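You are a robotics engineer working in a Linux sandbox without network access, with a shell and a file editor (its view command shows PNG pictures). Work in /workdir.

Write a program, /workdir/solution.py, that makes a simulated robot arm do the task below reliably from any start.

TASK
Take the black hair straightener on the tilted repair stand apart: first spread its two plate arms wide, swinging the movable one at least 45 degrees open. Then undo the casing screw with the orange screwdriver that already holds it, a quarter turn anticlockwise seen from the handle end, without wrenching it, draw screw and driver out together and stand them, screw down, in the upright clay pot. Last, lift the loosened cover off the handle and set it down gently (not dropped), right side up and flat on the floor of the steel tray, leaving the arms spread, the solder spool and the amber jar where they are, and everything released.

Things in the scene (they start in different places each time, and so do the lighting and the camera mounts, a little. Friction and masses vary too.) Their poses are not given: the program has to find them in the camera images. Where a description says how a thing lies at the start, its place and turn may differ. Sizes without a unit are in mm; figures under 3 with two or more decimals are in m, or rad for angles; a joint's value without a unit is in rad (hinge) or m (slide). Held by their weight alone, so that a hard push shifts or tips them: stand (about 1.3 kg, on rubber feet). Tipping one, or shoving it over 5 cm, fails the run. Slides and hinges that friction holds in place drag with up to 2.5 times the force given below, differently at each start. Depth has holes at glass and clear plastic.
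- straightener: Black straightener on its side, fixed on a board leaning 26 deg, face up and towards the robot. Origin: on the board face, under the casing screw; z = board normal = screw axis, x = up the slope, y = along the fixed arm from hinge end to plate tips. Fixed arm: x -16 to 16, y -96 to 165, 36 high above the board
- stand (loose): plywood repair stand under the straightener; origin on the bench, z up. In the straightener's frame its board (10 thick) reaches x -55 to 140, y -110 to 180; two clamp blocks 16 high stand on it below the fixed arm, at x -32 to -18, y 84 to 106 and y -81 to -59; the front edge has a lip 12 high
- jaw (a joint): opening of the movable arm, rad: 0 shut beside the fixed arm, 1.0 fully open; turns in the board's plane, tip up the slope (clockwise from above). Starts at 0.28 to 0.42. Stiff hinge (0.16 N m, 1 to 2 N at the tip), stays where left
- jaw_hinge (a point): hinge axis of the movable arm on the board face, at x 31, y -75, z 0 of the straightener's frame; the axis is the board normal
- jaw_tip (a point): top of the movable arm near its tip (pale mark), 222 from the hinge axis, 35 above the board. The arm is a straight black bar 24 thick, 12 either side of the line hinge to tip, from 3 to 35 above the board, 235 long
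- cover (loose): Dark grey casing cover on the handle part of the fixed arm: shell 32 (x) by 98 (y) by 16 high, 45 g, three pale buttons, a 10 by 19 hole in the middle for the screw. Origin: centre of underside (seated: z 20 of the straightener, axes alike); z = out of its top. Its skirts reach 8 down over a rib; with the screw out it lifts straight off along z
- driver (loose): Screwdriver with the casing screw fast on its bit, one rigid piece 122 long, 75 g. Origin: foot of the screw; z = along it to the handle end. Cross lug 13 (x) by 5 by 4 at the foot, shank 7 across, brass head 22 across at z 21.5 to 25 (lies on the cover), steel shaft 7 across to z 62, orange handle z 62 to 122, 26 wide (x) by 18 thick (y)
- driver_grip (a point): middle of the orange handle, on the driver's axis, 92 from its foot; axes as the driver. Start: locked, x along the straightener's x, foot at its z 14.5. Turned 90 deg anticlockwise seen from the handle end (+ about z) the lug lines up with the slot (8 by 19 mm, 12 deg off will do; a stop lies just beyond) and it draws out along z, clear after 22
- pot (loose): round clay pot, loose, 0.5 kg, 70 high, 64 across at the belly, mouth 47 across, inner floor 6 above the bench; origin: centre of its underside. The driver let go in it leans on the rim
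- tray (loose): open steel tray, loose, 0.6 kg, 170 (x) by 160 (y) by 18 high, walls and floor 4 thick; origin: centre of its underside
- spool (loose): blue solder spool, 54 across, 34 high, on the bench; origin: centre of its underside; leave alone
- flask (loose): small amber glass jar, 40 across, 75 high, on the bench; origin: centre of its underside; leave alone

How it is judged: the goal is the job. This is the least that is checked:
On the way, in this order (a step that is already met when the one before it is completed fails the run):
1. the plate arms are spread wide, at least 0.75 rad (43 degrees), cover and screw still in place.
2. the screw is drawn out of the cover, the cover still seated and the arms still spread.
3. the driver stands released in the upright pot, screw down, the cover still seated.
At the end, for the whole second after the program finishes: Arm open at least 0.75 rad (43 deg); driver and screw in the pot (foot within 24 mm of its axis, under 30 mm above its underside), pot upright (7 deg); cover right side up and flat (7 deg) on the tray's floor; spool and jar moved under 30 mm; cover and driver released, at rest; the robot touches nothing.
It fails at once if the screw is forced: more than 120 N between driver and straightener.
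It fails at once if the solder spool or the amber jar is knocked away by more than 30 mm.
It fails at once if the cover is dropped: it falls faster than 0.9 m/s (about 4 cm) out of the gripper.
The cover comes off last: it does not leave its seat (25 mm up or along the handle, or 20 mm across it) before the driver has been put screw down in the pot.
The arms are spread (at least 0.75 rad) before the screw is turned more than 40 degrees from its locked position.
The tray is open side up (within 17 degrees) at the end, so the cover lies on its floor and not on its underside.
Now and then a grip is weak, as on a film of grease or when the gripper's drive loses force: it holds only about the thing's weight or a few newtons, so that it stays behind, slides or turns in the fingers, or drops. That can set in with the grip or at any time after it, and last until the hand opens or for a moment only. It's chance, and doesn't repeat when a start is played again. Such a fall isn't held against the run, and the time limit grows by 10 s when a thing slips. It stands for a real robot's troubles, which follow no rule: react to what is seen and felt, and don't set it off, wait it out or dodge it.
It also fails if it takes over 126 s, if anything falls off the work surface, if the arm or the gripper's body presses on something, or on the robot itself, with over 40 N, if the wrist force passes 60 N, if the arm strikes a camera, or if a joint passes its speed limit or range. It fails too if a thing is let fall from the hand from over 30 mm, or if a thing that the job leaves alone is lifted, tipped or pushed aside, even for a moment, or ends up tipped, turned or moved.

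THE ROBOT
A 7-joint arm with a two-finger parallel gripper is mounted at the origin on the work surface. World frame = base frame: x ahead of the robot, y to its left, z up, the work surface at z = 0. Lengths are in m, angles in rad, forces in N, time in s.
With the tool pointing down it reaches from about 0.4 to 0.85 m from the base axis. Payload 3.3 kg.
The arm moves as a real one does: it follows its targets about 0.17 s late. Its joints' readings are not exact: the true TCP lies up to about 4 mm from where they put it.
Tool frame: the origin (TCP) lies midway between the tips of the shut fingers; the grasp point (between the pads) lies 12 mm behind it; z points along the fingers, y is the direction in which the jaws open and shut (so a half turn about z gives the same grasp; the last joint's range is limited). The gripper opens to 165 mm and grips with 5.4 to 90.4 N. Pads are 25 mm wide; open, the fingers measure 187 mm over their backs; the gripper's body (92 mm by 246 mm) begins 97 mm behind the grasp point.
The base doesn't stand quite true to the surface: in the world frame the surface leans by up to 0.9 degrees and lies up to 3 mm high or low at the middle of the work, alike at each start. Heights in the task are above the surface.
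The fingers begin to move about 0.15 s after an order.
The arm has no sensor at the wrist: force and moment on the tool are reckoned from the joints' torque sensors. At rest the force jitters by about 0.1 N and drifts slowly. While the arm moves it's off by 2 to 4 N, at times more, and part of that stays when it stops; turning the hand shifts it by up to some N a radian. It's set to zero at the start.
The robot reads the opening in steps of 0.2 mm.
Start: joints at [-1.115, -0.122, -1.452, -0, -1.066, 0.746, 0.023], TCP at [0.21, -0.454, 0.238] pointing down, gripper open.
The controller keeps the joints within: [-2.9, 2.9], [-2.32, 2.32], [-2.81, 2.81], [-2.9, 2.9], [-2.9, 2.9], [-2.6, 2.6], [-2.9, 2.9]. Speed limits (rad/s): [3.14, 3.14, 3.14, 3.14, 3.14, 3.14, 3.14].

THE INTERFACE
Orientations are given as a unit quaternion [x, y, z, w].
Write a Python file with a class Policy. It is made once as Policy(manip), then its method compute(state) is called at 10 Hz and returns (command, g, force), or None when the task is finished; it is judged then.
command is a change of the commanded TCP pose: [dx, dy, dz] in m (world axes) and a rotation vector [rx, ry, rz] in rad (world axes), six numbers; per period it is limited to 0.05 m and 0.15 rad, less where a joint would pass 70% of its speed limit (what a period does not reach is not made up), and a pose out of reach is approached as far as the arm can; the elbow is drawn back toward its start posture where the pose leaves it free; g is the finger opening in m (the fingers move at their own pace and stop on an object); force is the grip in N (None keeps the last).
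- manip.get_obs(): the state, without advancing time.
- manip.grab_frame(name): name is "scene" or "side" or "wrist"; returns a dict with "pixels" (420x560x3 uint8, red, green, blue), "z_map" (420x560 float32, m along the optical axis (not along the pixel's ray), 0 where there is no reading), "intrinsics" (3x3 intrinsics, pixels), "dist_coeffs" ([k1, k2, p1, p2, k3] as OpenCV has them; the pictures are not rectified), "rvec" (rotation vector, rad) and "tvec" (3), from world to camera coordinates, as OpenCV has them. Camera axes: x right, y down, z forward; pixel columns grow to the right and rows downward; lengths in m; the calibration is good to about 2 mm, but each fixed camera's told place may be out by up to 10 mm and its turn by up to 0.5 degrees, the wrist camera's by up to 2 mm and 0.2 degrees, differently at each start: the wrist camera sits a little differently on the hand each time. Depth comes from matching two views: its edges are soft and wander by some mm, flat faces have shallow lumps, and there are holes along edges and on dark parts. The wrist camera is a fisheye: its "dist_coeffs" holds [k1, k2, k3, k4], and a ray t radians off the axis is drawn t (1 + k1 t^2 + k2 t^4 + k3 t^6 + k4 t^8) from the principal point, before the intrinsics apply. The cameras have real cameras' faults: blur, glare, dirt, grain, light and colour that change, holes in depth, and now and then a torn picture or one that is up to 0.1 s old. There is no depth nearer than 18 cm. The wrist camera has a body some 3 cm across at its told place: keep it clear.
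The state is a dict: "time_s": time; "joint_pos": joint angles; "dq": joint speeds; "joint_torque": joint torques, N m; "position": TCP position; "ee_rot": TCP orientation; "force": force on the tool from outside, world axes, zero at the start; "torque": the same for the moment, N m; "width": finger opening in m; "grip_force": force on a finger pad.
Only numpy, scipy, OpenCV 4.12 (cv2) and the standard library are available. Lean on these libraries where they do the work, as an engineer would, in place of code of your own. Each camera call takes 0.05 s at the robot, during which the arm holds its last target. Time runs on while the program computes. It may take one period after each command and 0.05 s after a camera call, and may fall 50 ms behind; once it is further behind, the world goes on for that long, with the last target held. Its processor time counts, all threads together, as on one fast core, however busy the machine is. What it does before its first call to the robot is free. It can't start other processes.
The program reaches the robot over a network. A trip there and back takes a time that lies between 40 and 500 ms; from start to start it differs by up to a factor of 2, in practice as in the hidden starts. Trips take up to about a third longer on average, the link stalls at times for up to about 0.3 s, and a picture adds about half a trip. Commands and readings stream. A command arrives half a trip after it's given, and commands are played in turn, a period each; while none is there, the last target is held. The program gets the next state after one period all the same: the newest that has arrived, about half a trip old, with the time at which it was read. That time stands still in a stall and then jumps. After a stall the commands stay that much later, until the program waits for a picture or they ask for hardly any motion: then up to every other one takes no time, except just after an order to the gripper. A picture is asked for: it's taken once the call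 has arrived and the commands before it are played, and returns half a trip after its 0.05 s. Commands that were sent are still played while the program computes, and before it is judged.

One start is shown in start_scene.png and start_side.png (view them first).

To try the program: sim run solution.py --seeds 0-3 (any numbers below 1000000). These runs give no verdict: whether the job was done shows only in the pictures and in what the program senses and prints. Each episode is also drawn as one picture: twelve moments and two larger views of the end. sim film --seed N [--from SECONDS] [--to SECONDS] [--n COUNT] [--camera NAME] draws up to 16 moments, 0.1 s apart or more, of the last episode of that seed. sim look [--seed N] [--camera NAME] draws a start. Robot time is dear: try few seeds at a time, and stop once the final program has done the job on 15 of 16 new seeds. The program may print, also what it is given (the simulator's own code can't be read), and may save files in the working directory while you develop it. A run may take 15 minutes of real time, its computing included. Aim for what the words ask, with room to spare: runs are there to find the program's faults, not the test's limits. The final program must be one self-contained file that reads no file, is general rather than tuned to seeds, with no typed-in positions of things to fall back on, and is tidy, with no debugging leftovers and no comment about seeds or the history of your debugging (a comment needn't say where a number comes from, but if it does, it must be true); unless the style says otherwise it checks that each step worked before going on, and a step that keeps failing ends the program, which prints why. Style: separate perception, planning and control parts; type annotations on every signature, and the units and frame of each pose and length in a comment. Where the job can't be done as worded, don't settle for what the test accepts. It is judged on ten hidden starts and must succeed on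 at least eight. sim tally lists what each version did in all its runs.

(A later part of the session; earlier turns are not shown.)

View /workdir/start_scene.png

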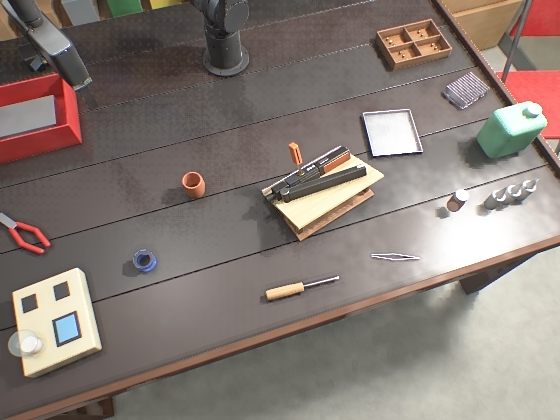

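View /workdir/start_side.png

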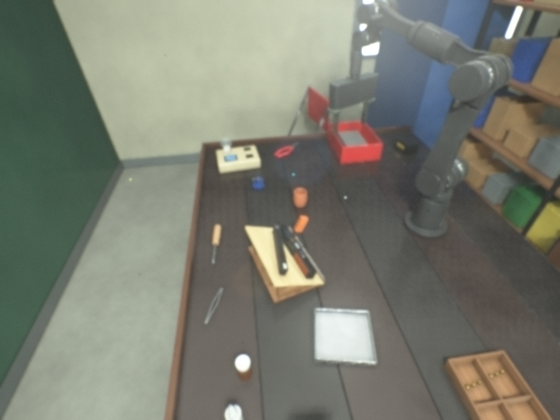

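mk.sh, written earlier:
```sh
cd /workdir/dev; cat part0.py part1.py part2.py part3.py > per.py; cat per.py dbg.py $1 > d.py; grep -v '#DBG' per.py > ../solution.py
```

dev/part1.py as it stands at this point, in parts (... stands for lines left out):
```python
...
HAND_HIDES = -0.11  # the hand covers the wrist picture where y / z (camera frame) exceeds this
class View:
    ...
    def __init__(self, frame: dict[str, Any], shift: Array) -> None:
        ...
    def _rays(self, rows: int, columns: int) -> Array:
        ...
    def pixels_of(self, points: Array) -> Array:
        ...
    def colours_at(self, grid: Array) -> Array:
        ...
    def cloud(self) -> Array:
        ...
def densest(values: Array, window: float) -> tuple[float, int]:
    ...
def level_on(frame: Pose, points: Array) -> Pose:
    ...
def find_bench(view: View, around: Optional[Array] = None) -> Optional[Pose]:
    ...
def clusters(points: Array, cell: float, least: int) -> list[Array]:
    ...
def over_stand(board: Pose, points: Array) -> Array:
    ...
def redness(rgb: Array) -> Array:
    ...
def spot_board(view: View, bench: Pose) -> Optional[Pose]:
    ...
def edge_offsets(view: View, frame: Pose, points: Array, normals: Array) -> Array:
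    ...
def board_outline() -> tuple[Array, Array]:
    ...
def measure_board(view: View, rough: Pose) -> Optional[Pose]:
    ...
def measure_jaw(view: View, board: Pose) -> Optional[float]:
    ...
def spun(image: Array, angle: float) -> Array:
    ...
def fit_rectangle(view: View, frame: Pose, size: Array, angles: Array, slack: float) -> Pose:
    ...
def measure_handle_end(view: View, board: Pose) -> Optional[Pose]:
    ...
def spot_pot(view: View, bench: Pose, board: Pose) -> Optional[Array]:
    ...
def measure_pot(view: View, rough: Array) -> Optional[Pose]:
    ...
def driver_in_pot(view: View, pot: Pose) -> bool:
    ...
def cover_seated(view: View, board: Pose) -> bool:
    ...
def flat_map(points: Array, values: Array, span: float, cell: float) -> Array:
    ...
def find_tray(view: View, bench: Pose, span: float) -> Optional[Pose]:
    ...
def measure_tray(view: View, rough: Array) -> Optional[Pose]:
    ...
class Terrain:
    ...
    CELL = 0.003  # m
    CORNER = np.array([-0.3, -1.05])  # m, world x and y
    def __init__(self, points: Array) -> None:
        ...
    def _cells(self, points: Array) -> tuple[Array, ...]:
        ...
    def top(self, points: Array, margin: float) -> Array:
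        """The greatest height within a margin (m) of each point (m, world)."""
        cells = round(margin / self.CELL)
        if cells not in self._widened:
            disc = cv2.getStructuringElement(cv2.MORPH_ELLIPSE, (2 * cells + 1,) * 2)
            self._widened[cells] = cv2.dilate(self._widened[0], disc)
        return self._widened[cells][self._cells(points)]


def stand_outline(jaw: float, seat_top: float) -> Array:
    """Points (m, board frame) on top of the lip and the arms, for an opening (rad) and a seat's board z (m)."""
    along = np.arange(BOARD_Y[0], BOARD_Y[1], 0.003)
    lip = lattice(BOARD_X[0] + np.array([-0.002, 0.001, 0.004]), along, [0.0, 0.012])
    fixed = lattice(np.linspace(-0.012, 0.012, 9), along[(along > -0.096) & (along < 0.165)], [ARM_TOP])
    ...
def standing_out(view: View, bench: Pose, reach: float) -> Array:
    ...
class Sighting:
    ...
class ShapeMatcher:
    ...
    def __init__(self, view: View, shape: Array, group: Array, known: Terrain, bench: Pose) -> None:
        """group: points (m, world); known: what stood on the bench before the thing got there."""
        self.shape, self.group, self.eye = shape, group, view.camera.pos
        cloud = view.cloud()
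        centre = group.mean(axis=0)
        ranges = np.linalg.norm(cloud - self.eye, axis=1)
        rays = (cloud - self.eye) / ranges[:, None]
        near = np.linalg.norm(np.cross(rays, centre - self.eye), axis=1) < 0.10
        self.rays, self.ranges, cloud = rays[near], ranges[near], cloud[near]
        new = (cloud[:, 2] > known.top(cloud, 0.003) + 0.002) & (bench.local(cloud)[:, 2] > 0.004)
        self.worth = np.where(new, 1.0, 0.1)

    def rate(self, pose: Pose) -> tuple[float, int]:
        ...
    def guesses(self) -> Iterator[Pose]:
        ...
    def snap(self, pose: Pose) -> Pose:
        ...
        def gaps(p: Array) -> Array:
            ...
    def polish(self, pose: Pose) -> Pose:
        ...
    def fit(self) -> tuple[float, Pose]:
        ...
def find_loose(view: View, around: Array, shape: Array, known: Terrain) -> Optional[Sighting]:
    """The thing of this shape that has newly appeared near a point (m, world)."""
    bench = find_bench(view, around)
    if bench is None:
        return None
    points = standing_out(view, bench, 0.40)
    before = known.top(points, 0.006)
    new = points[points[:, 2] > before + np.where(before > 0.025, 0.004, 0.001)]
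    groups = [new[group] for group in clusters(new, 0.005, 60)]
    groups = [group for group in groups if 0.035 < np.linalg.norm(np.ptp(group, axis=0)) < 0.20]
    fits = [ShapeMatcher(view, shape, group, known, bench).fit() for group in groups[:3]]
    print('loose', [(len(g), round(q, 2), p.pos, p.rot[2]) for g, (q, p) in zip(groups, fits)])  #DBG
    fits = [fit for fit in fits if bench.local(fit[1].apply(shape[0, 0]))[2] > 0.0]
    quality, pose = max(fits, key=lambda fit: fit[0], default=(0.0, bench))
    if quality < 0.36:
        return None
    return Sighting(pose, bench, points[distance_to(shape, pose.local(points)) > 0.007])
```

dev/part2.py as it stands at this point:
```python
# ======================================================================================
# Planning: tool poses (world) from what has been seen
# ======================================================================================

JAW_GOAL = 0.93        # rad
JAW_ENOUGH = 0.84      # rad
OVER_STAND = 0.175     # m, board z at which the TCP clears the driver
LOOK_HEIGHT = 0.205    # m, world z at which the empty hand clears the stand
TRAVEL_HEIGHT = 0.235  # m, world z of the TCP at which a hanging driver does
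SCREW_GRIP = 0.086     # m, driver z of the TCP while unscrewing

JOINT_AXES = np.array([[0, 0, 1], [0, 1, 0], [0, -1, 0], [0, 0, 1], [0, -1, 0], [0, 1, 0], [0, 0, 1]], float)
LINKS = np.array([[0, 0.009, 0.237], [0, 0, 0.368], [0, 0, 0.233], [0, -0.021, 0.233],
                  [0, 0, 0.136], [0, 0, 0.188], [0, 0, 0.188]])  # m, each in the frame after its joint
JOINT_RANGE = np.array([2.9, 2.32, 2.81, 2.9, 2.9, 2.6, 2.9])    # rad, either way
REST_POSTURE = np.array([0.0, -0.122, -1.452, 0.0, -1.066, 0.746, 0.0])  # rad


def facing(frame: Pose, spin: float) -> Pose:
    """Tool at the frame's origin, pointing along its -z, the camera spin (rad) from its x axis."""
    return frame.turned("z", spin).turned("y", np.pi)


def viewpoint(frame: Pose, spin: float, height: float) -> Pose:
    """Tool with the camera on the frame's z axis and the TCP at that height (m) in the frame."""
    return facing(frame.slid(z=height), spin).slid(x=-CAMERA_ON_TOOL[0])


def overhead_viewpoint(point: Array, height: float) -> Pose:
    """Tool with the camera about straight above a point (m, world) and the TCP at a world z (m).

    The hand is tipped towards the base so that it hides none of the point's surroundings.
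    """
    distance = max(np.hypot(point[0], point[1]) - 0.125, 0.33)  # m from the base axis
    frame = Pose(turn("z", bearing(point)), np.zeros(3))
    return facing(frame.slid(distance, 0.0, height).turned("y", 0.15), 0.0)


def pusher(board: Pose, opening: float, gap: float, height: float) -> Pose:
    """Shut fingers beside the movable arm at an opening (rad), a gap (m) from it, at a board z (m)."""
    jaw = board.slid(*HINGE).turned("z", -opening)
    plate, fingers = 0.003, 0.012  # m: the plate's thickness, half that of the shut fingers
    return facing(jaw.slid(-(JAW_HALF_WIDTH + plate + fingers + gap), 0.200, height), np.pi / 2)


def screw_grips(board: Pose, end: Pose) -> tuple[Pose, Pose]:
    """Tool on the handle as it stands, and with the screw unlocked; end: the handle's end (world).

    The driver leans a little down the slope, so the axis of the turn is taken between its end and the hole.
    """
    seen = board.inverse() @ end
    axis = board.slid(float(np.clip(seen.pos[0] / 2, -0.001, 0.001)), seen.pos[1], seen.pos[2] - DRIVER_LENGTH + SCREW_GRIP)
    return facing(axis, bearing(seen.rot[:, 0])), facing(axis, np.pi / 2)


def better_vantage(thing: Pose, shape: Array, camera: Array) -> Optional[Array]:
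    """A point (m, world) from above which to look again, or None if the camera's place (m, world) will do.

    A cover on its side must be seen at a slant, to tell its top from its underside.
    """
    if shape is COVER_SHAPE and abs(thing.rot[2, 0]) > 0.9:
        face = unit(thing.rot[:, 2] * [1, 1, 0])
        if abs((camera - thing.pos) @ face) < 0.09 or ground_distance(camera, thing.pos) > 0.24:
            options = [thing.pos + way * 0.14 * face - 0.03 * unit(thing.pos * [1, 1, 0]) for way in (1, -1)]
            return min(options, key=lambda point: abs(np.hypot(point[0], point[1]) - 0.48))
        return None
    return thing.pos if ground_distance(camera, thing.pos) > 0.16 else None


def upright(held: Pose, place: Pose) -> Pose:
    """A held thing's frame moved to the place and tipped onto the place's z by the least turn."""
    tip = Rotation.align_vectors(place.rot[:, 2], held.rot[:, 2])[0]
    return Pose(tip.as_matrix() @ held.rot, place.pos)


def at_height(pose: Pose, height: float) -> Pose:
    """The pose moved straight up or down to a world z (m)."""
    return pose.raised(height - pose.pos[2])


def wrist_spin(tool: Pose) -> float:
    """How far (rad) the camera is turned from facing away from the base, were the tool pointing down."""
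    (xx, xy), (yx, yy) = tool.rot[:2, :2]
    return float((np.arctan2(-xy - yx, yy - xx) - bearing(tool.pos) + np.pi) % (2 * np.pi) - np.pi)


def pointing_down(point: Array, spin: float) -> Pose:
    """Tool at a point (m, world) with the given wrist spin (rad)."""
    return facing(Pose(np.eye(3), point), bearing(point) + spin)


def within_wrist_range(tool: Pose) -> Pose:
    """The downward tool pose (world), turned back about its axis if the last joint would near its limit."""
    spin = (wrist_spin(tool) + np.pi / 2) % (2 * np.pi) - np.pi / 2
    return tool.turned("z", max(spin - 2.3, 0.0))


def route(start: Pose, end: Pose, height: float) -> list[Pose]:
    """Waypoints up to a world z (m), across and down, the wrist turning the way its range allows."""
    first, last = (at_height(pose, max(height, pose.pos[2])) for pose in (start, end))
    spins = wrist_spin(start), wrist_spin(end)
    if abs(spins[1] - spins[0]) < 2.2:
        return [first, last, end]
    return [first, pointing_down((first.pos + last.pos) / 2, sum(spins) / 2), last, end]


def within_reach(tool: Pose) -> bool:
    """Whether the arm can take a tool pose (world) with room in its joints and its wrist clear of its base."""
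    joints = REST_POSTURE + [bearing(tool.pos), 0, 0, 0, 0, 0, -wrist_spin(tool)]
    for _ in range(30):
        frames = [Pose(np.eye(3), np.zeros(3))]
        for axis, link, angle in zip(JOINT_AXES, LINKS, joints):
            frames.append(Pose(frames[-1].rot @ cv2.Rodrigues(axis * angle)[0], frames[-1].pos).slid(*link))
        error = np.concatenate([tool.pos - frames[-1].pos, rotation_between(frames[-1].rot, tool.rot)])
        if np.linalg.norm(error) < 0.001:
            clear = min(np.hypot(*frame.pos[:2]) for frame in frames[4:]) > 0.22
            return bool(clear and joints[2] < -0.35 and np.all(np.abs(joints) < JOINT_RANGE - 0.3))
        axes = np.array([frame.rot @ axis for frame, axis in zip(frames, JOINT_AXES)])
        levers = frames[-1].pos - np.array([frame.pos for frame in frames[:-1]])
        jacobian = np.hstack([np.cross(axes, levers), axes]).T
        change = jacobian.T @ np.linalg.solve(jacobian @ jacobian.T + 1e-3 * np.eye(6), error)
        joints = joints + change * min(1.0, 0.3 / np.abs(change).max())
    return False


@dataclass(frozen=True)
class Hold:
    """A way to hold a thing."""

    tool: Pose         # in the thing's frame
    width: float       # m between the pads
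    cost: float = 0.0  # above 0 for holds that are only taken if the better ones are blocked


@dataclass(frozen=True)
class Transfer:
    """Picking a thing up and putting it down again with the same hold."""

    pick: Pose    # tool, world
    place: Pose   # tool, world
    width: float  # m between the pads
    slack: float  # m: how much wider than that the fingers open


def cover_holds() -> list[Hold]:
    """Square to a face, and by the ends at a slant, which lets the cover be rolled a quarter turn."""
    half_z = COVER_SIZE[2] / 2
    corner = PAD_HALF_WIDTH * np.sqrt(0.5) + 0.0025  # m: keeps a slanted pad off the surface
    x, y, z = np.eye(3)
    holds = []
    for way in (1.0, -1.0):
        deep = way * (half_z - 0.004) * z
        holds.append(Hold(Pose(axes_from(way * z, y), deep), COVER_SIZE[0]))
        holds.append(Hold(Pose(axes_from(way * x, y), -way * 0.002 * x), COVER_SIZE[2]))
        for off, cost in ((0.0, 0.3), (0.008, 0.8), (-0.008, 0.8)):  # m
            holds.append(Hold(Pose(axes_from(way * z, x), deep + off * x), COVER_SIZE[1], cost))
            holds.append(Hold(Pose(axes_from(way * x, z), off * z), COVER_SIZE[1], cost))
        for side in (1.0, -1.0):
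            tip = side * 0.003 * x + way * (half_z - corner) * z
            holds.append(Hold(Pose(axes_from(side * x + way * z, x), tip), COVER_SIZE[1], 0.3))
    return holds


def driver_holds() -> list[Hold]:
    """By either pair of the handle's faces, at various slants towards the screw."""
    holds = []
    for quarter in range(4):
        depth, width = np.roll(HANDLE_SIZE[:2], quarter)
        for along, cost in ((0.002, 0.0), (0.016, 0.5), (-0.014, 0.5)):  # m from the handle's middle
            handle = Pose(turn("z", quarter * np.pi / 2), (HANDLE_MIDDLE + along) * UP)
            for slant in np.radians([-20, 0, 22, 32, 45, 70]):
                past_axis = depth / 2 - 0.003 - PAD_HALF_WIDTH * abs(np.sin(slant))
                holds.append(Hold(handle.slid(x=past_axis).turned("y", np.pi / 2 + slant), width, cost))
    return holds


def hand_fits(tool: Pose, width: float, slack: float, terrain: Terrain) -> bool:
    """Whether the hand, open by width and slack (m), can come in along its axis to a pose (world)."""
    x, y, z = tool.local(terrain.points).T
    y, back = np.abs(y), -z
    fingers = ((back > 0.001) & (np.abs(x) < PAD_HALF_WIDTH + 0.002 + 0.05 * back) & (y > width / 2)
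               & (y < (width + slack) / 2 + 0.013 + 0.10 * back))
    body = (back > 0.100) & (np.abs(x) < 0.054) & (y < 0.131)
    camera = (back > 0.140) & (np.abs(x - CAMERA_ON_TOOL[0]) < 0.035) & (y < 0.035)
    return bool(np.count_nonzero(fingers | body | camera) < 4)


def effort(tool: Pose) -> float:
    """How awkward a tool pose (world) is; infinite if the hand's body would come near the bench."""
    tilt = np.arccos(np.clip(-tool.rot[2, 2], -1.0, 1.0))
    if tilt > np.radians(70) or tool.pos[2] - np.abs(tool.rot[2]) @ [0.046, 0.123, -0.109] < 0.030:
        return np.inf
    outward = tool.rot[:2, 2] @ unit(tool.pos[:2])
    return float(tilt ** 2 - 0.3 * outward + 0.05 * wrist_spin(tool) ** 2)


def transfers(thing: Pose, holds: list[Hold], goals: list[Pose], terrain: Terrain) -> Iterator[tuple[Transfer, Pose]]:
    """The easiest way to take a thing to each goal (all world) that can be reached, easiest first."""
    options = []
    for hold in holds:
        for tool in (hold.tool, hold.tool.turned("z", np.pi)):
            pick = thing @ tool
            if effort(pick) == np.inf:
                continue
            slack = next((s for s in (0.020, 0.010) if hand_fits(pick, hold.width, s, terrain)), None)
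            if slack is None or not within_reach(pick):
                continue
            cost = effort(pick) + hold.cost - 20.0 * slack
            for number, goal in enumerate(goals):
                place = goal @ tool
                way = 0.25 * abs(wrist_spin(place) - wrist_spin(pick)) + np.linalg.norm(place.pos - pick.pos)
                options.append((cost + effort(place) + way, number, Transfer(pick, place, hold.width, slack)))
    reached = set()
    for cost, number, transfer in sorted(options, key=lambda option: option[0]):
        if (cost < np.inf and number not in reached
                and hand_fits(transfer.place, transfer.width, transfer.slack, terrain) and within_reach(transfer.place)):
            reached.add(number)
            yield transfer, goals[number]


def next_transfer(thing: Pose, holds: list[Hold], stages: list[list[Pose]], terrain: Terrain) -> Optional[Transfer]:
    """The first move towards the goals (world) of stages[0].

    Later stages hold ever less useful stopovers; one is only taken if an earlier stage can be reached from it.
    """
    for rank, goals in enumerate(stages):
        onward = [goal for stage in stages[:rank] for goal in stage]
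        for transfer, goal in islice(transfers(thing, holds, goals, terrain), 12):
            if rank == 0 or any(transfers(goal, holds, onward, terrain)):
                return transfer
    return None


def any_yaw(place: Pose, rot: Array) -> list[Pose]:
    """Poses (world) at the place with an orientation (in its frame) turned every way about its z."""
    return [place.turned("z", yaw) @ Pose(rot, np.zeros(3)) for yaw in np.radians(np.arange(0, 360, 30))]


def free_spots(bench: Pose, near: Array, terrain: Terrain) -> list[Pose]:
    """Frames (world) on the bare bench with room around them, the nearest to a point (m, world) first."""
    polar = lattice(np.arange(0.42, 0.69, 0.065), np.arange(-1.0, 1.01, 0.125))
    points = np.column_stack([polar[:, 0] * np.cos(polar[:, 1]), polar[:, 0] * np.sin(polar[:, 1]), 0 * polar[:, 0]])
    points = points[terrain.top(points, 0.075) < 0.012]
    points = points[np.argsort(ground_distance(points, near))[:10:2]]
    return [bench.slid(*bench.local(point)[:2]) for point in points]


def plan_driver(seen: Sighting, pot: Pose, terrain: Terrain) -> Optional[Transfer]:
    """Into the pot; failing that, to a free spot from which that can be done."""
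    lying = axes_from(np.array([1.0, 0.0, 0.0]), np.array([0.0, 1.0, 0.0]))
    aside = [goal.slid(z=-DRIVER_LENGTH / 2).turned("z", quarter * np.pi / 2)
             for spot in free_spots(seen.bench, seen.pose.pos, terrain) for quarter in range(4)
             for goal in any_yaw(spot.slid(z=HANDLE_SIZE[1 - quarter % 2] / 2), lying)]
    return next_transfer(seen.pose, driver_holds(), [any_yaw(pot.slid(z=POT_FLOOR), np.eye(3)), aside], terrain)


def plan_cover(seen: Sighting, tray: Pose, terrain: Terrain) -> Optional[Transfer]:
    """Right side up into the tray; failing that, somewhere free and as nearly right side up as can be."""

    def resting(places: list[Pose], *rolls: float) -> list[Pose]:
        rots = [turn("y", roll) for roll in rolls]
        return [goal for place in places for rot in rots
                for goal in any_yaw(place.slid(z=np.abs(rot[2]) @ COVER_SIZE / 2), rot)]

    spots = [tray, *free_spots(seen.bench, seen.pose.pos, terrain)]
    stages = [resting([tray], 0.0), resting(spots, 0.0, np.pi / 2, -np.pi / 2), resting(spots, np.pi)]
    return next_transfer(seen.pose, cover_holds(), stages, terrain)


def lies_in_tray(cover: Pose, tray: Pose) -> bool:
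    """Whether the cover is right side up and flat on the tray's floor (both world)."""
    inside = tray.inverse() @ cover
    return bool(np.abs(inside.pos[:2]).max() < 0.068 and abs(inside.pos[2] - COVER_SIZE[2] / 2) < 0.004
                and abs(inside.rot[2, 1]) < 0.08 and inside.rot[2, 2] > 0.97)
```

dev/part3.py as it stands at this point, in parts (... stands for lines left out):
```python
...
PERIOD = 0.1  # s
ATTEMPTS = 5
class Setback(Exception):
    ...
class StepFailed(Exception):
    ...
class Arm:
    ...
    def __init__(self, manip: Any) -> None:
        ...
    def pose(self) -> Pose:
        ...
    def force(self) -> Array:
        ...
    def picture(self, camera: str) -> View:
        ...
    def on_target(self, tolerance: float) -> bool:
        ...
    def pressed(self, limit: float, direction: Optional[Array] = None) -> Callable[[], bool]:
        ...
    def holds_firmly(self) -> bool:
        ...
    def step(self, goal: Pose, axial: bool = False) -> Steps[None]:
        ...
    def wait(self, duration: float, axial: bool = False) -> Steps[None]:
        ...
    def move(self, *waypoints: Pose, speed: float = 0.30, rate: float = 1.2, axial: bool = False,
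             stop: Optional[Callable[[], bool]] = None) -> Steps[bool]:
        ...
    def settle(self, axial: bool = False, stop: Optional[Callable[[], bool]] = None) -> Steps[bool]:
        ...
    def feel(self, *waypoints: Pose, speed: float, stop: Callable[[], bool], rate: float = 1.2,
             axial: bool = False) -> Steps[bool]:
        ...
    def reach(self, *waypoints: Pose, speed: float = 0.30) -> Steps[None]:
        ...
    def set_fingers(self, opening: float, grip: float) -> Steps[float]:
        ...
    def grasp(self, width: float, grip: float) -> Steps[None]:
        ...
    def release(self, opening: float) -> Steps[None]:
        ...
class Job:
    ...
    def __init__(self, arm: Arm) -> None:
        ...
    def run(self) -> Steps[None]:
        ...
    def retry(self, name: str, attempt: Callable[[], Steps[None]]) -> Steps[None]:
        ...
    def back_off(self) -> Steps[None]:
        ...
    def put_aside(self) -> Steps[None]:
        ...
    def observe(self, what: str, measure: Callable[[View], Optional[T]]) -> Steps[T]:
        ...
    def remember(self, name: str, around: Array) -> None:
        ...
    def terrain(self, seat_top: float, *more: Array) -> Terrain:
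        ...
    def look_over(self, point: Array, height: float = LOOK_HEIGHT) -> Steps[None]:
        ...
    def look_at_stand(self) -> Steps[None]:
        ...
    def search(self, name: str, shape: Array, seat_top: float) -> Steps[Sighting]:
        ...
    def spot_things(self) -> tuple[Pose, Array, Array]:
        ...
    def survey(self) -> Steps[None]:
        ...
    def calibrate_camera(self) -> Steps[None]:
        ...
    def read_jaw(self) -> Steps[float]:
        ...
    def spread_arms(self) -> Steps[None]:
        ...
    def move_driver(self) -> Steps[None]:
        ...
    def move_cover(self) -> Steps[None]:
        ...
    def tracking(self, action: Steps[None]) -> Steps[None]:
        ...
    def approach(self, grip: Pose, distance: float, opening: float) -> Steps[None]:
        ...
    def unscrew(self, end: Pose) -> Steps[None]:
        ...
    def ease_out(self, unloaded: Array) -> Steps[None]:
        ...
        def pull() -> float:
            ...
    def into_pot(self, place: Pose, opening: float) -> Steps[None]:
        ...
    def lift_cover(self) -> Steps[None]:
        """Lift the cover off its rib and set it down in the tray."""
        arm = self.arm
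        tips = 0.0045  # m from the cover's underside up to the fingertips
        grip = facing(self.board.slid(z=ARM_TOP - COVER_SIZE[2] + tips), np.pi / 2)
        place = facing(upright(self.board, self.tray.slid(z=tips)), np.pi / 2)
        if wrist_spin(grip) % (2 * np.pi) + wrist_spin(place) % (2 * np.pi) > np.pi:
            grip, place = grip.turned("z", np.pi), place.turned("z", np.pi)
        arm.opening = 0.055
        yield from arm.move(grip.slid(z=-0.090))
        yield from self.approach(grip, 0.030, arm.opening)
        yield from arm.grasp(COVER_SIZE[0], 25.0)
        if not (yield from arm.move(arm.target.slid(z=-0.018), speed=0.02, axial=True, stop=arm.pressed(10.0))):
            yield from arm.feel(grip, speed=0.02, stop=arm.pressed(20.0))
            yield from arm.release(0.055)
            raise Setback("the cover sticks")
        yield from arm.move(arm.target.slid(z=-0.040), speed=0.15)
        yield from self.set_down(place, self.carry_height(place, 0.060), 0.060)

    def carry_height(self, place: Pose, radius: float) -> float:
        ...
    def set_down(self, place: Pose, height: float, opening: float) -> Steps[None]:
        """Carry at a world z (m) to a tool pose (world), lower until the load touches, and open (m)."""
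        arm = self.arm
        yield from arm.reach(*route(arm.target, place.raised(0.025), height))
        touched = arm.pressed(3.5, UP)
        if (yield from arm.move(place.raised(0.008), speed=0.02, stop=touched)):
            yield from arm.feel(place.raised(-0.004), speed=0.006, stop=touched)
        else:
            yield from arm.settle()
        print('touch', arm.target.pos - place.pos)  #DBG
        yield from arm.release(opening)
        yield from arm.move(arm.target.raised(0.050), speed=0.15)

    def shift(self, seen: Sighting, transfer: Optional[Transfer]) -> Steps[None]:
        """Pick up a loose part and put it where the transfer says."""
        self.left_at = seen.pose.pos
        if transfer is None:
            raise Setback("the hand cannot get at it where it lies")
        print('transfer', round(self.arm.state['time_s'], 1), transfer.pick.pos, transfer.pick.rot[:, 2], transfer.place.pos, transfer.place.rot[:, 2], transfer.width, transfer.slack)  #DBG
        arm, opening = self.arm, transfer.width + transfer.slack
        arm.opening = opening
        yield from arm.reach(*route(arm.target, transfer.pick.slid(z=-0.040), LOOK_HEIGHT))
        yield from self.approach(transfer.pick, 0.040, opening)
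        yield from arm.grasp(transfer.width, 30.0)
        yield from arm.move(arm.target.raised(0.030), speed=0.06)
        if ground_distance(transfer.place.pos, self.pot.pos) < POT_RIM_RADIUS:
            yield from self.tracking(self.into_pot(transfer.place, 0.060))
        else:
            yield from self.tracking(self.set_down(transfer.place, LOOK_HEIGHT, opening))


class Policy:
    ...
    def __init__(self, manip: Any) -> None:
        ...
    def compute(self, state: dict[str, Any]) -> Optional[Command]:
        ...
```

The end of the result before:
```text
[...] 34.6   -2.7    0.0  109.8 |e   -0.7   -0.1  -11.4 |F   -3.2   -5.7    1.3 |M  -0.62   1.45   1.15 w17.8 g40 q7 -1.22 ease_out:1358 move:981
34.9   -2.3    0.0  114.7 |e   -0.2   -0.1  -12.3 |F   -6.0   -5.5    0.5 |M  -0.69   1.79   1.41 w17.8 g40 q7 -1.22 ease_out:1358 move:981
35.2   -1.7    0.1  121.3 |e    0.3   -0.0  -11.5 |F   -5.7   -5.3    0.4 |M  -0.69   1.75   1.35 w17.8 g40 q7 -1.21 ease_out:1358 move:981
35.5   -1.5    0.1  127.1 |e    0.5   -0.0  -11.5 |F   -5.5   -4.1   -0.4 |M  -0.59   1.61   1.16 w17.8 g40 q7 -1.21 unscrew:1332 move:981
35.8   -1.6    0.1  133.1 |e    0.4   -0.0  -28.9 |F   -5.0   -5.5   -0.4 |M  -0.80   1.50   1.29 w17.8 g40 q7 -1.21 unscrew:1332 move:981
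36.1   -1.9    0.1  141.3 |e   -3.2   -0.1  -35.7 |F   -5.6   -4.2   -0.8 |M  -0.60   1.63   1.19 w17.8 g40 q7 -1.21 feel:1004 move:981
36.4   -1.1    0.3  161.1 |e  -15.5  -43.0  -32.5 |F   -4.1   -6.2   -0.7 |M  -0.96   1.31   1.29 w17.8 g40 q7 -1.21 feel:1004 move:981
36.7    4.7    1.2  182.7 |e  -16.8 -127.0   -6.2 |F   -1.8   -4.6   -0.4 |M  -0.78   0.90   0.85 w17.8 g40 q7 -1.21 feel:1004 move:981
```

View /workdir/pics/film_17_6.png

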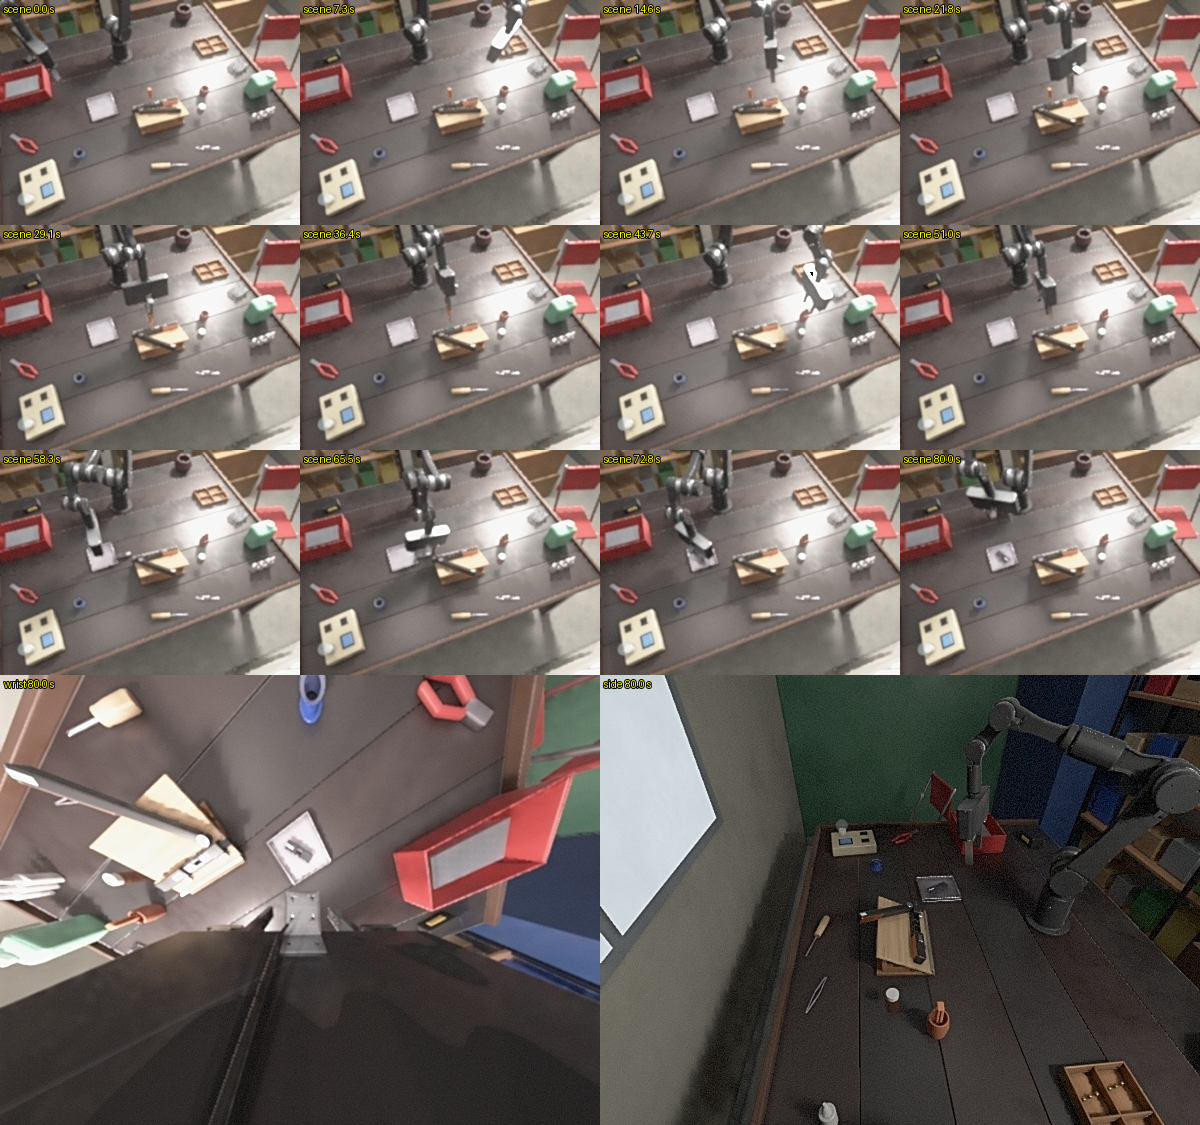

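```bash
cd /workdir/dev; python3 - <<'E'
def rep(s,a,b,new): 
    i=s.index(a);j=s.index(b,i) if b else len(s);return s[:i]+new+s[j:]
def sub(s,a,b):
    assert a in s,a
    return s.replace(a,b)
s=open('part1.py').read()
s=sub(s,'''[self._cells(points)]

''','''[self._cells(points)]

    def is_new(self, points: Array, margin: float) -> Array:
        """Which points (m, world) lie clearly above all that is known within a margin (m) of them."""
        before = self.top(points, margin)
        return points[:, 2] > before + np.where(before > 0.025, 0.005, 0.001)

''')
s=sub(s,'''    before = known.top(points, 0.006)
    new = points[points[:, 2] > before + np.where(before > 0.025, 0.004, 0.001)]
''','''    new = points[known.is_new(points, 0.006)]
''')
s=sub(s,"(cloud[:, 2] > known.top(cloud, 0.003) + 0.002)","known.is_new(cloud, 0.003)")
s=sub(s,"clusters(new, 0.005, 60)","clusters(new, 0.005, 75)")
open('part1.py','w').write(s)
s=open('part2.py').read()
s=sub(s,'def within_reach','''def carry_height(start: Array, end: Array, terrain: Terrain) -> float:
    """World z (m) of the TCP at which a flat load and the hand clear the way between two points (m, world)."""
    aside = np.min([ground_distance(terrain.points, point) for point in np.linspace(start, end, 15)], axis=0)
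    room = np.interp(aside, [0.075, 0.076, 0.200, 0.201], [0.0, 0.050, 0.090, 1.0])  # m under the hand
    return float(np.max(terrain.points[:, 2] - room, initial=0.020)) + 0.030


def within_reach''')
open('part2.py','w').write(s)
s=open('part3.py').read()
s=rep(s,'        yield from self.set_down(place, self.carry','        print(\'touch','''        yield from self.set_down(place, 0.060)

    def set_down(self, place: Pose, opening: float) -> Steps[None]:
        """Carry a flat load to a tool pose (world), lower it until it touches, and open (m)."""
        arm = self.arm
        height = carry_height(arm.target.pos, place.pos, self.terrain(ARM_TOP))
        yield from arm.reach(*route(arm.target, place.raised(0.022), height))
        touched = arm.pressed(3.5, UP)
        if (yield from arm.move(place.raised(0.007), speed=0.02, stop=touched)):
            yield from arm.feel(place.raised(-0.003), speed=0.008, stop=touched)
        else:
            yield from arm.settle()
''')
s=sub(s,"self.set_down(transfer.place, LOOK_HEIGHT, opening)","self.set_down(transfer.place, opening)")
s=sub(s,"yield from arm.reach(*route(arm.target, transfer.pick","yield from arm.move(*route(arm.target, transfer.pick")
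open('part3.py','w').write(s)
E
cat > r.sh <<'E'
cd /workdir/dev; sh mk.sh $2; cd ..; sim run dev/d.py --seeds $1 | grep -vE "tray score|^    \[|drawn"
E
sh r.sh 7-10 injd.py
```

```text
seed 7: ran (107.65 s, 0.54 s of it while the program computed)
  peaks (forces smoothed over 0.04 s; joint_speed as a share of its limit): {'wrist_N': 8.94, 'joint_speed': 0.52}
  printed:
    board moved [ 0.0081 -0.0027 -0.002 ] [ 0.0089 -0.0112 -0.0022]
    shift [-0.0003 -0.0011]
    board moved [0.0001 0.0005 0.    ] [-0.0012 -0.0003  0.0004]
    jaw 0.9029095035834948
    end [-0.0016  0.0002  0.1363] [0. 0. 0.]
    KEY 32917
    Setback at 35.1 s, moving the screw to the pot: the grip gave way
    board moved [-0.0004  0.0002 -0.    ] [ 0.0017  0.0005 -0.0014]
    end [-0.0168  0.0013  0.1357] [0. 0. 0.]
    regrip 0.024453000000000003 9.991279851017225
    Setback at 43.9 s, moving the screw to the pot: the fingers closed to 24 mm, not 18 mm
    board moved [-0.0001 -0.0002  0.0001] [-0.      0.0011  0.0013]
    end [-0.0235 -0.0239  0.1356] [ 0.0771 -0.0106 -0.1562]
    regrip 0.000418 0.022383277928099687
    Setback at 52.3 s, moving the screw to the pot: the fingers closed to 0 mm, not 18 mm
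    board moved [ 0.0001  0.0004 -0.0001] [ 0.0003 -0.0005 -0.0003]
    end [-0.0191 -0.0156  0.1357] [-0.0386  0.0053  0.0781]
    regrip 0.000418 0.0
    Setback at 60.8 s, moving the screw to the pot: the fingers closed to 0 mm, not 18 mm
    board moved [-0.0002 -0.0003 -0.0001] [-0.0014 -0.0019 -0.0007]
    loose [(224, 0.62, array([0.4876, 0.0453, 0.0095]), array([ 0.9958, -0.0815,  0.0426]))]
    transfer 65.2 [ 0.4587 -0.0441  0.0124] [ 0.2637  0.6256 -0.7342] [ 0.5441 -0.2462  0.1006] [-0.3433 -0.6104 -0.7138] 0.018 0.02
    INJECT d 71.4667 0.05270637193544593
    pot [0.    0.    0.003]
    in pot 0.12971833758541745 0.00038127057202935744 [-0.0001 -0.0034]
    board moved [ 0.0004 -0.0006  0.0002] [-0.0001  0.0013 -0.0014]
    jaw 0.8961563516514472
    touch [ 0.     0.    -0.003]
    loose [(460, 0.72, array([0.5418, 0.3098, 0.0139]), array([0.0047, 0.0061, 1.    ]))]
    Done: the arms are spread, the screw is in the pot and the cover in the tray.
seed 8: ran (83.24 s, 0.58 s of it while the program computed)
  peaks (forces smoothed over 0.04 s; joint_speed as a share of its limit): {'wrist_N': 10.98, 'joint_speed': 0.54}
  printed:
    board moved [-0.0042  0.0123  0.0111] [ 0.0097 -0.0133 -0.0037]
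    shift [-0.001  -0.0001]
    board moved [-0.0008 -0.      0.0001] [-0.0002  0.0019 -0.0008]
    jaw 0.9004970508728878
    end [-0.0001  0.0001  0.1362] [0. 0. 0.]
    KEY 11105
    pull 2.1545140912047454 [ 0.0011 -0.0001 -0.0066]
    INJECT d 37.4417 0.04027336393670436
    Setback at 38.5 s, moving the screw to the pot: it slipped out of the fingers
    loose [(231, 0.66, array([0.3817, 0.0443, 0.0065]), array([ 0.9982, -0.0177,  0.0574]))]
    transfer 41.0 [ 0.3813 -0.0496  0.0107] [ 0.0157  0.6653 -0.7464] [ 0.5699 -0.4067  0.1003] [ 0.0102 -0.7072 -0.7069] 0.018 0.02
    pot [0.    0.    0.003]
    in pot 0.12981705246406144 0.00038847438338380586 [ 0.0024 -0.0018]
    board moved [0.     0.0002 0.0002] [-0.002   0.0015  0.0026]
    jaw 0.9032932563893622
    regrip 0.031977 2.844392980914563
    touch [ 0.0002  0.0003 -0.0002]
    loose [(464, 0.68, array([0.4419, 0.4154, 0.0129]), array([-0.0375,  0.0014,  0.9993]))]
    Done: the arms are spread, the screw is in the pot and the cover in the tray.
seed 9: ran (97.17 s, 1.11 s of it while the program computed)
  peaks (forces smoothed over 0.04 s; joint_speed as a share of its limit): {'wrist_N': 20.21, 'joint_speed': 0.62}
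  printed:
    board moved [ 0.0068 -0.001   0.0005] [ 0.0072 -0.015  -0.0458]
    shift [0.001  0.0004]
    board moved [-0.0007 -0.0001 -0.0002] [ 0.0023 -0.     -0.0016]
    jaw 0.9049629969911541
    end [0.0005 0.0007 0.1363] [0. 0. 0.]
    KEY 10761
    pull 3.6832953482519737 [ 0.0001  0.001  -0.0068]
    INJECT d 35.475 -0.019437479868090163
    Setback at 36.5 s, moving the screw to the pot: it slipped out of the fingers
    board moved [0.0002 0.0001 0.0001] [-0.0031 -0.0008  0.0043]
    loose [(261, 0.63, array([0.4405, 0.0337, 0.0108]), array([-0.1592, -0.9867, -0.0343]))]
    transfer 41.1 [0.3474 0.0445 0.0017] [ 0.0136 -0.1623 -0.9867] [ 0.3904 -0.0753  0.0021] [ 0.0182  0.006  -0.9998] 0.026 0.02
    touch [ 0.0001 -0.0001  0.0015]
    loose [(272, 0.68, array([ 0.441 , -0.1524,  0.009 ]), array([-0.0641,  0.9979, -0.0133]))]
    transfer 56.1 [ 0.3928 -0.0718  0.0084] [ 0.3243 -0.4366 -0.8392] [0.4564 0.3468 0.1021] [-0.8403  0.0057 -0.5421] 0.026 0.02
    pot [0.    0.    0.003]
    in pot 0.12681492966321753 0.00044437109621397563 [0.0214 0.0012]
    board moved [ 0.     -0.0001 -0.0001] [ 0.0023 -0.0002 -0.0034]
    jaw 0.9012979036470814
    touch [ 0.0002 -0.0001 -0.0001]
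    loose [(456, 0.69, array([ 0.396 , -0.3417,  0.0112]), array([-0.0011, -0.0109,  0.9999]))]
    Done: the arms are spread, the screw is in the pot and the cover in the tray.
seed 10: ran (93.06 s, 2.86 s of it while the program computed)
  peaks (forces smoothed over 0.04 s; joint_speed as a share of its limit): {'wrist_N': 7.62, 'joint_speed': 0.49}
  printed:
    board moved [-0.0015 -0.0069  0.0016] [ 0.0071 -0.0154 -0.0291]
    shift [ 0.0003 -0.0031]
    board moved [-0.0004 -0.0005 -0.0001] [-0.0001 -0.0015 -0.0014]
    jaw 0.9011536212313277
    end [-0.0011  0.0007  0.1359] [0. 0. 0.]
    KEY 24651
    pull 1.8257745322826007 [-0.0007  0.0004 -0.0052]
    INJECT d 34.525 -0.021803760412233517
    Setback at 35.4 s, moving the screw to the pot: it slipped out of the fingers
    board moved [0.0006 0.0007 0.0001] [-0.0021  0.002   0.0037]
    loose [(566, 0.26, array([ 0.4552, -0.1433,  0.0258]), array([-0.9146, -0.3627, -0.1786]))]
    loose [(559, 0.23, array([ 0.4553, -0.1437,  0.0222]), array([-0.9071, -0.3971, -0.1395]))]
    loose [(552, 0.04, array([ 0.354 , -0.0914,  0.0165]), array([ 0.6051, -0.794 , -0.0583]))]
    loose [(75, 0.25, array([ 0.5344, -0.079 ,  0.0697]), array([ 0.759 , -0.6477, -0.0666]))]
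    loose []
    loose [(260, 0.18, array([ 0.4289, -0.2021,  0.0012]), array([0.0898, 0.9959, 0.011 ])), (105, 0.28, array([ 0.5338, -0.0767,  0.0615]), array([-0.79  , -0.6129,  0.0167]))]
    Setback at 49.5 s, moving the screw to the pot: the driver is nowhere to be seen
    board moved [ 0.0003 -0.0001  0.0001] [ 0.0002  0.0009 -0.    ]
    loose [(592, 0.04, array([ 0.3549, -0.0918,  0.0191]), array([ 0.5728, -0.8135, -0.1007]))]
    loose [(604, 0.26, array([ 0.4555, -0.1427,  0.0245]), array([ 0.2396,  0.9606, -0.141 ]))]
    loose [(542, 0.3, array([ 0.458 , -0.1444,  0.023 ]), array([-0.1255,  0.9845, -0.1228]))]
    loose []
    loose []
    loose [(256, 0.12, array([ 0.4411, -0.064 ,  0.0072]), array([-0.688 , -0.7236, -0.0547]))]
    Setback at 63.4 s, moving the screw to the pot: the driver is nowhere to be seen
    board moved [-0.0001  0.      0.    ] [-0.0001  0.0004  0.0001]
    loose [(603, 0.3, array([ 0.4556, -0.1413,  0.0258]), array([ 0.1924,  0.97  , -0.1486]))]
    loose [(597, 0.07, array([ 0.4678, -0.1643,  0.0064]), array([ 0.1327, -0.9893,  0.061 ]))]
    loose [(579, 0.03, array([ 0.3581, -0.0884,  0.0163]), array([ 0.5503,  0.8316, -0.0747]))]
    loose []
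    loose []
    loose [(209, 0.11, array([ 0.4479, -0.0625,  0.0026]), array([0.7665, 0.6358, 0.0904])), (99, 0.26, array([ 0.5293, -0.0771,  0.0759]), array([-0.806 ,  0.5728, -0.1488]))]
    Setback at 77.0 s, moving the screw to the pot: the driver is nowhere to be seen
    board moved [ 0.0006 -0.0005 -0.0002] [ 0.0005 -0.002  -0.0004]
    loose [(588, 0.05, array([ 0.3574, -0.0924,  0.0182]), array([ 0.6718, -0.7371, -0.074 ]))]
    loose [(605, 0.16, array([ 0.47  , -0.1499,  0.0221]), array([-0.1098,  0.9898, -0.0904]))]
    loose [(614, 0.15, array([ 0.4631, -0.152 ,  0.0142]), array([-0.1211,  0.9922, -0.0304]))]
    loose []
    loose []
    loose [(233, 0.11, array([ 0.4515, -0.0605,  0.0079]), array([-0.6751, -0.7377,  0.0035])), (96, 0.29, array([ 0.5291, -0.0751,  0.0758]), array([-0.801 ,  0.5789, -0.1524]))]
    Setback at 90.9 s, moving the screw to the pot: the driver is nowhere to be seen
    Stopped: moving the screw to the pot kept failing: the driver is nowhere to be seen
4 run
```

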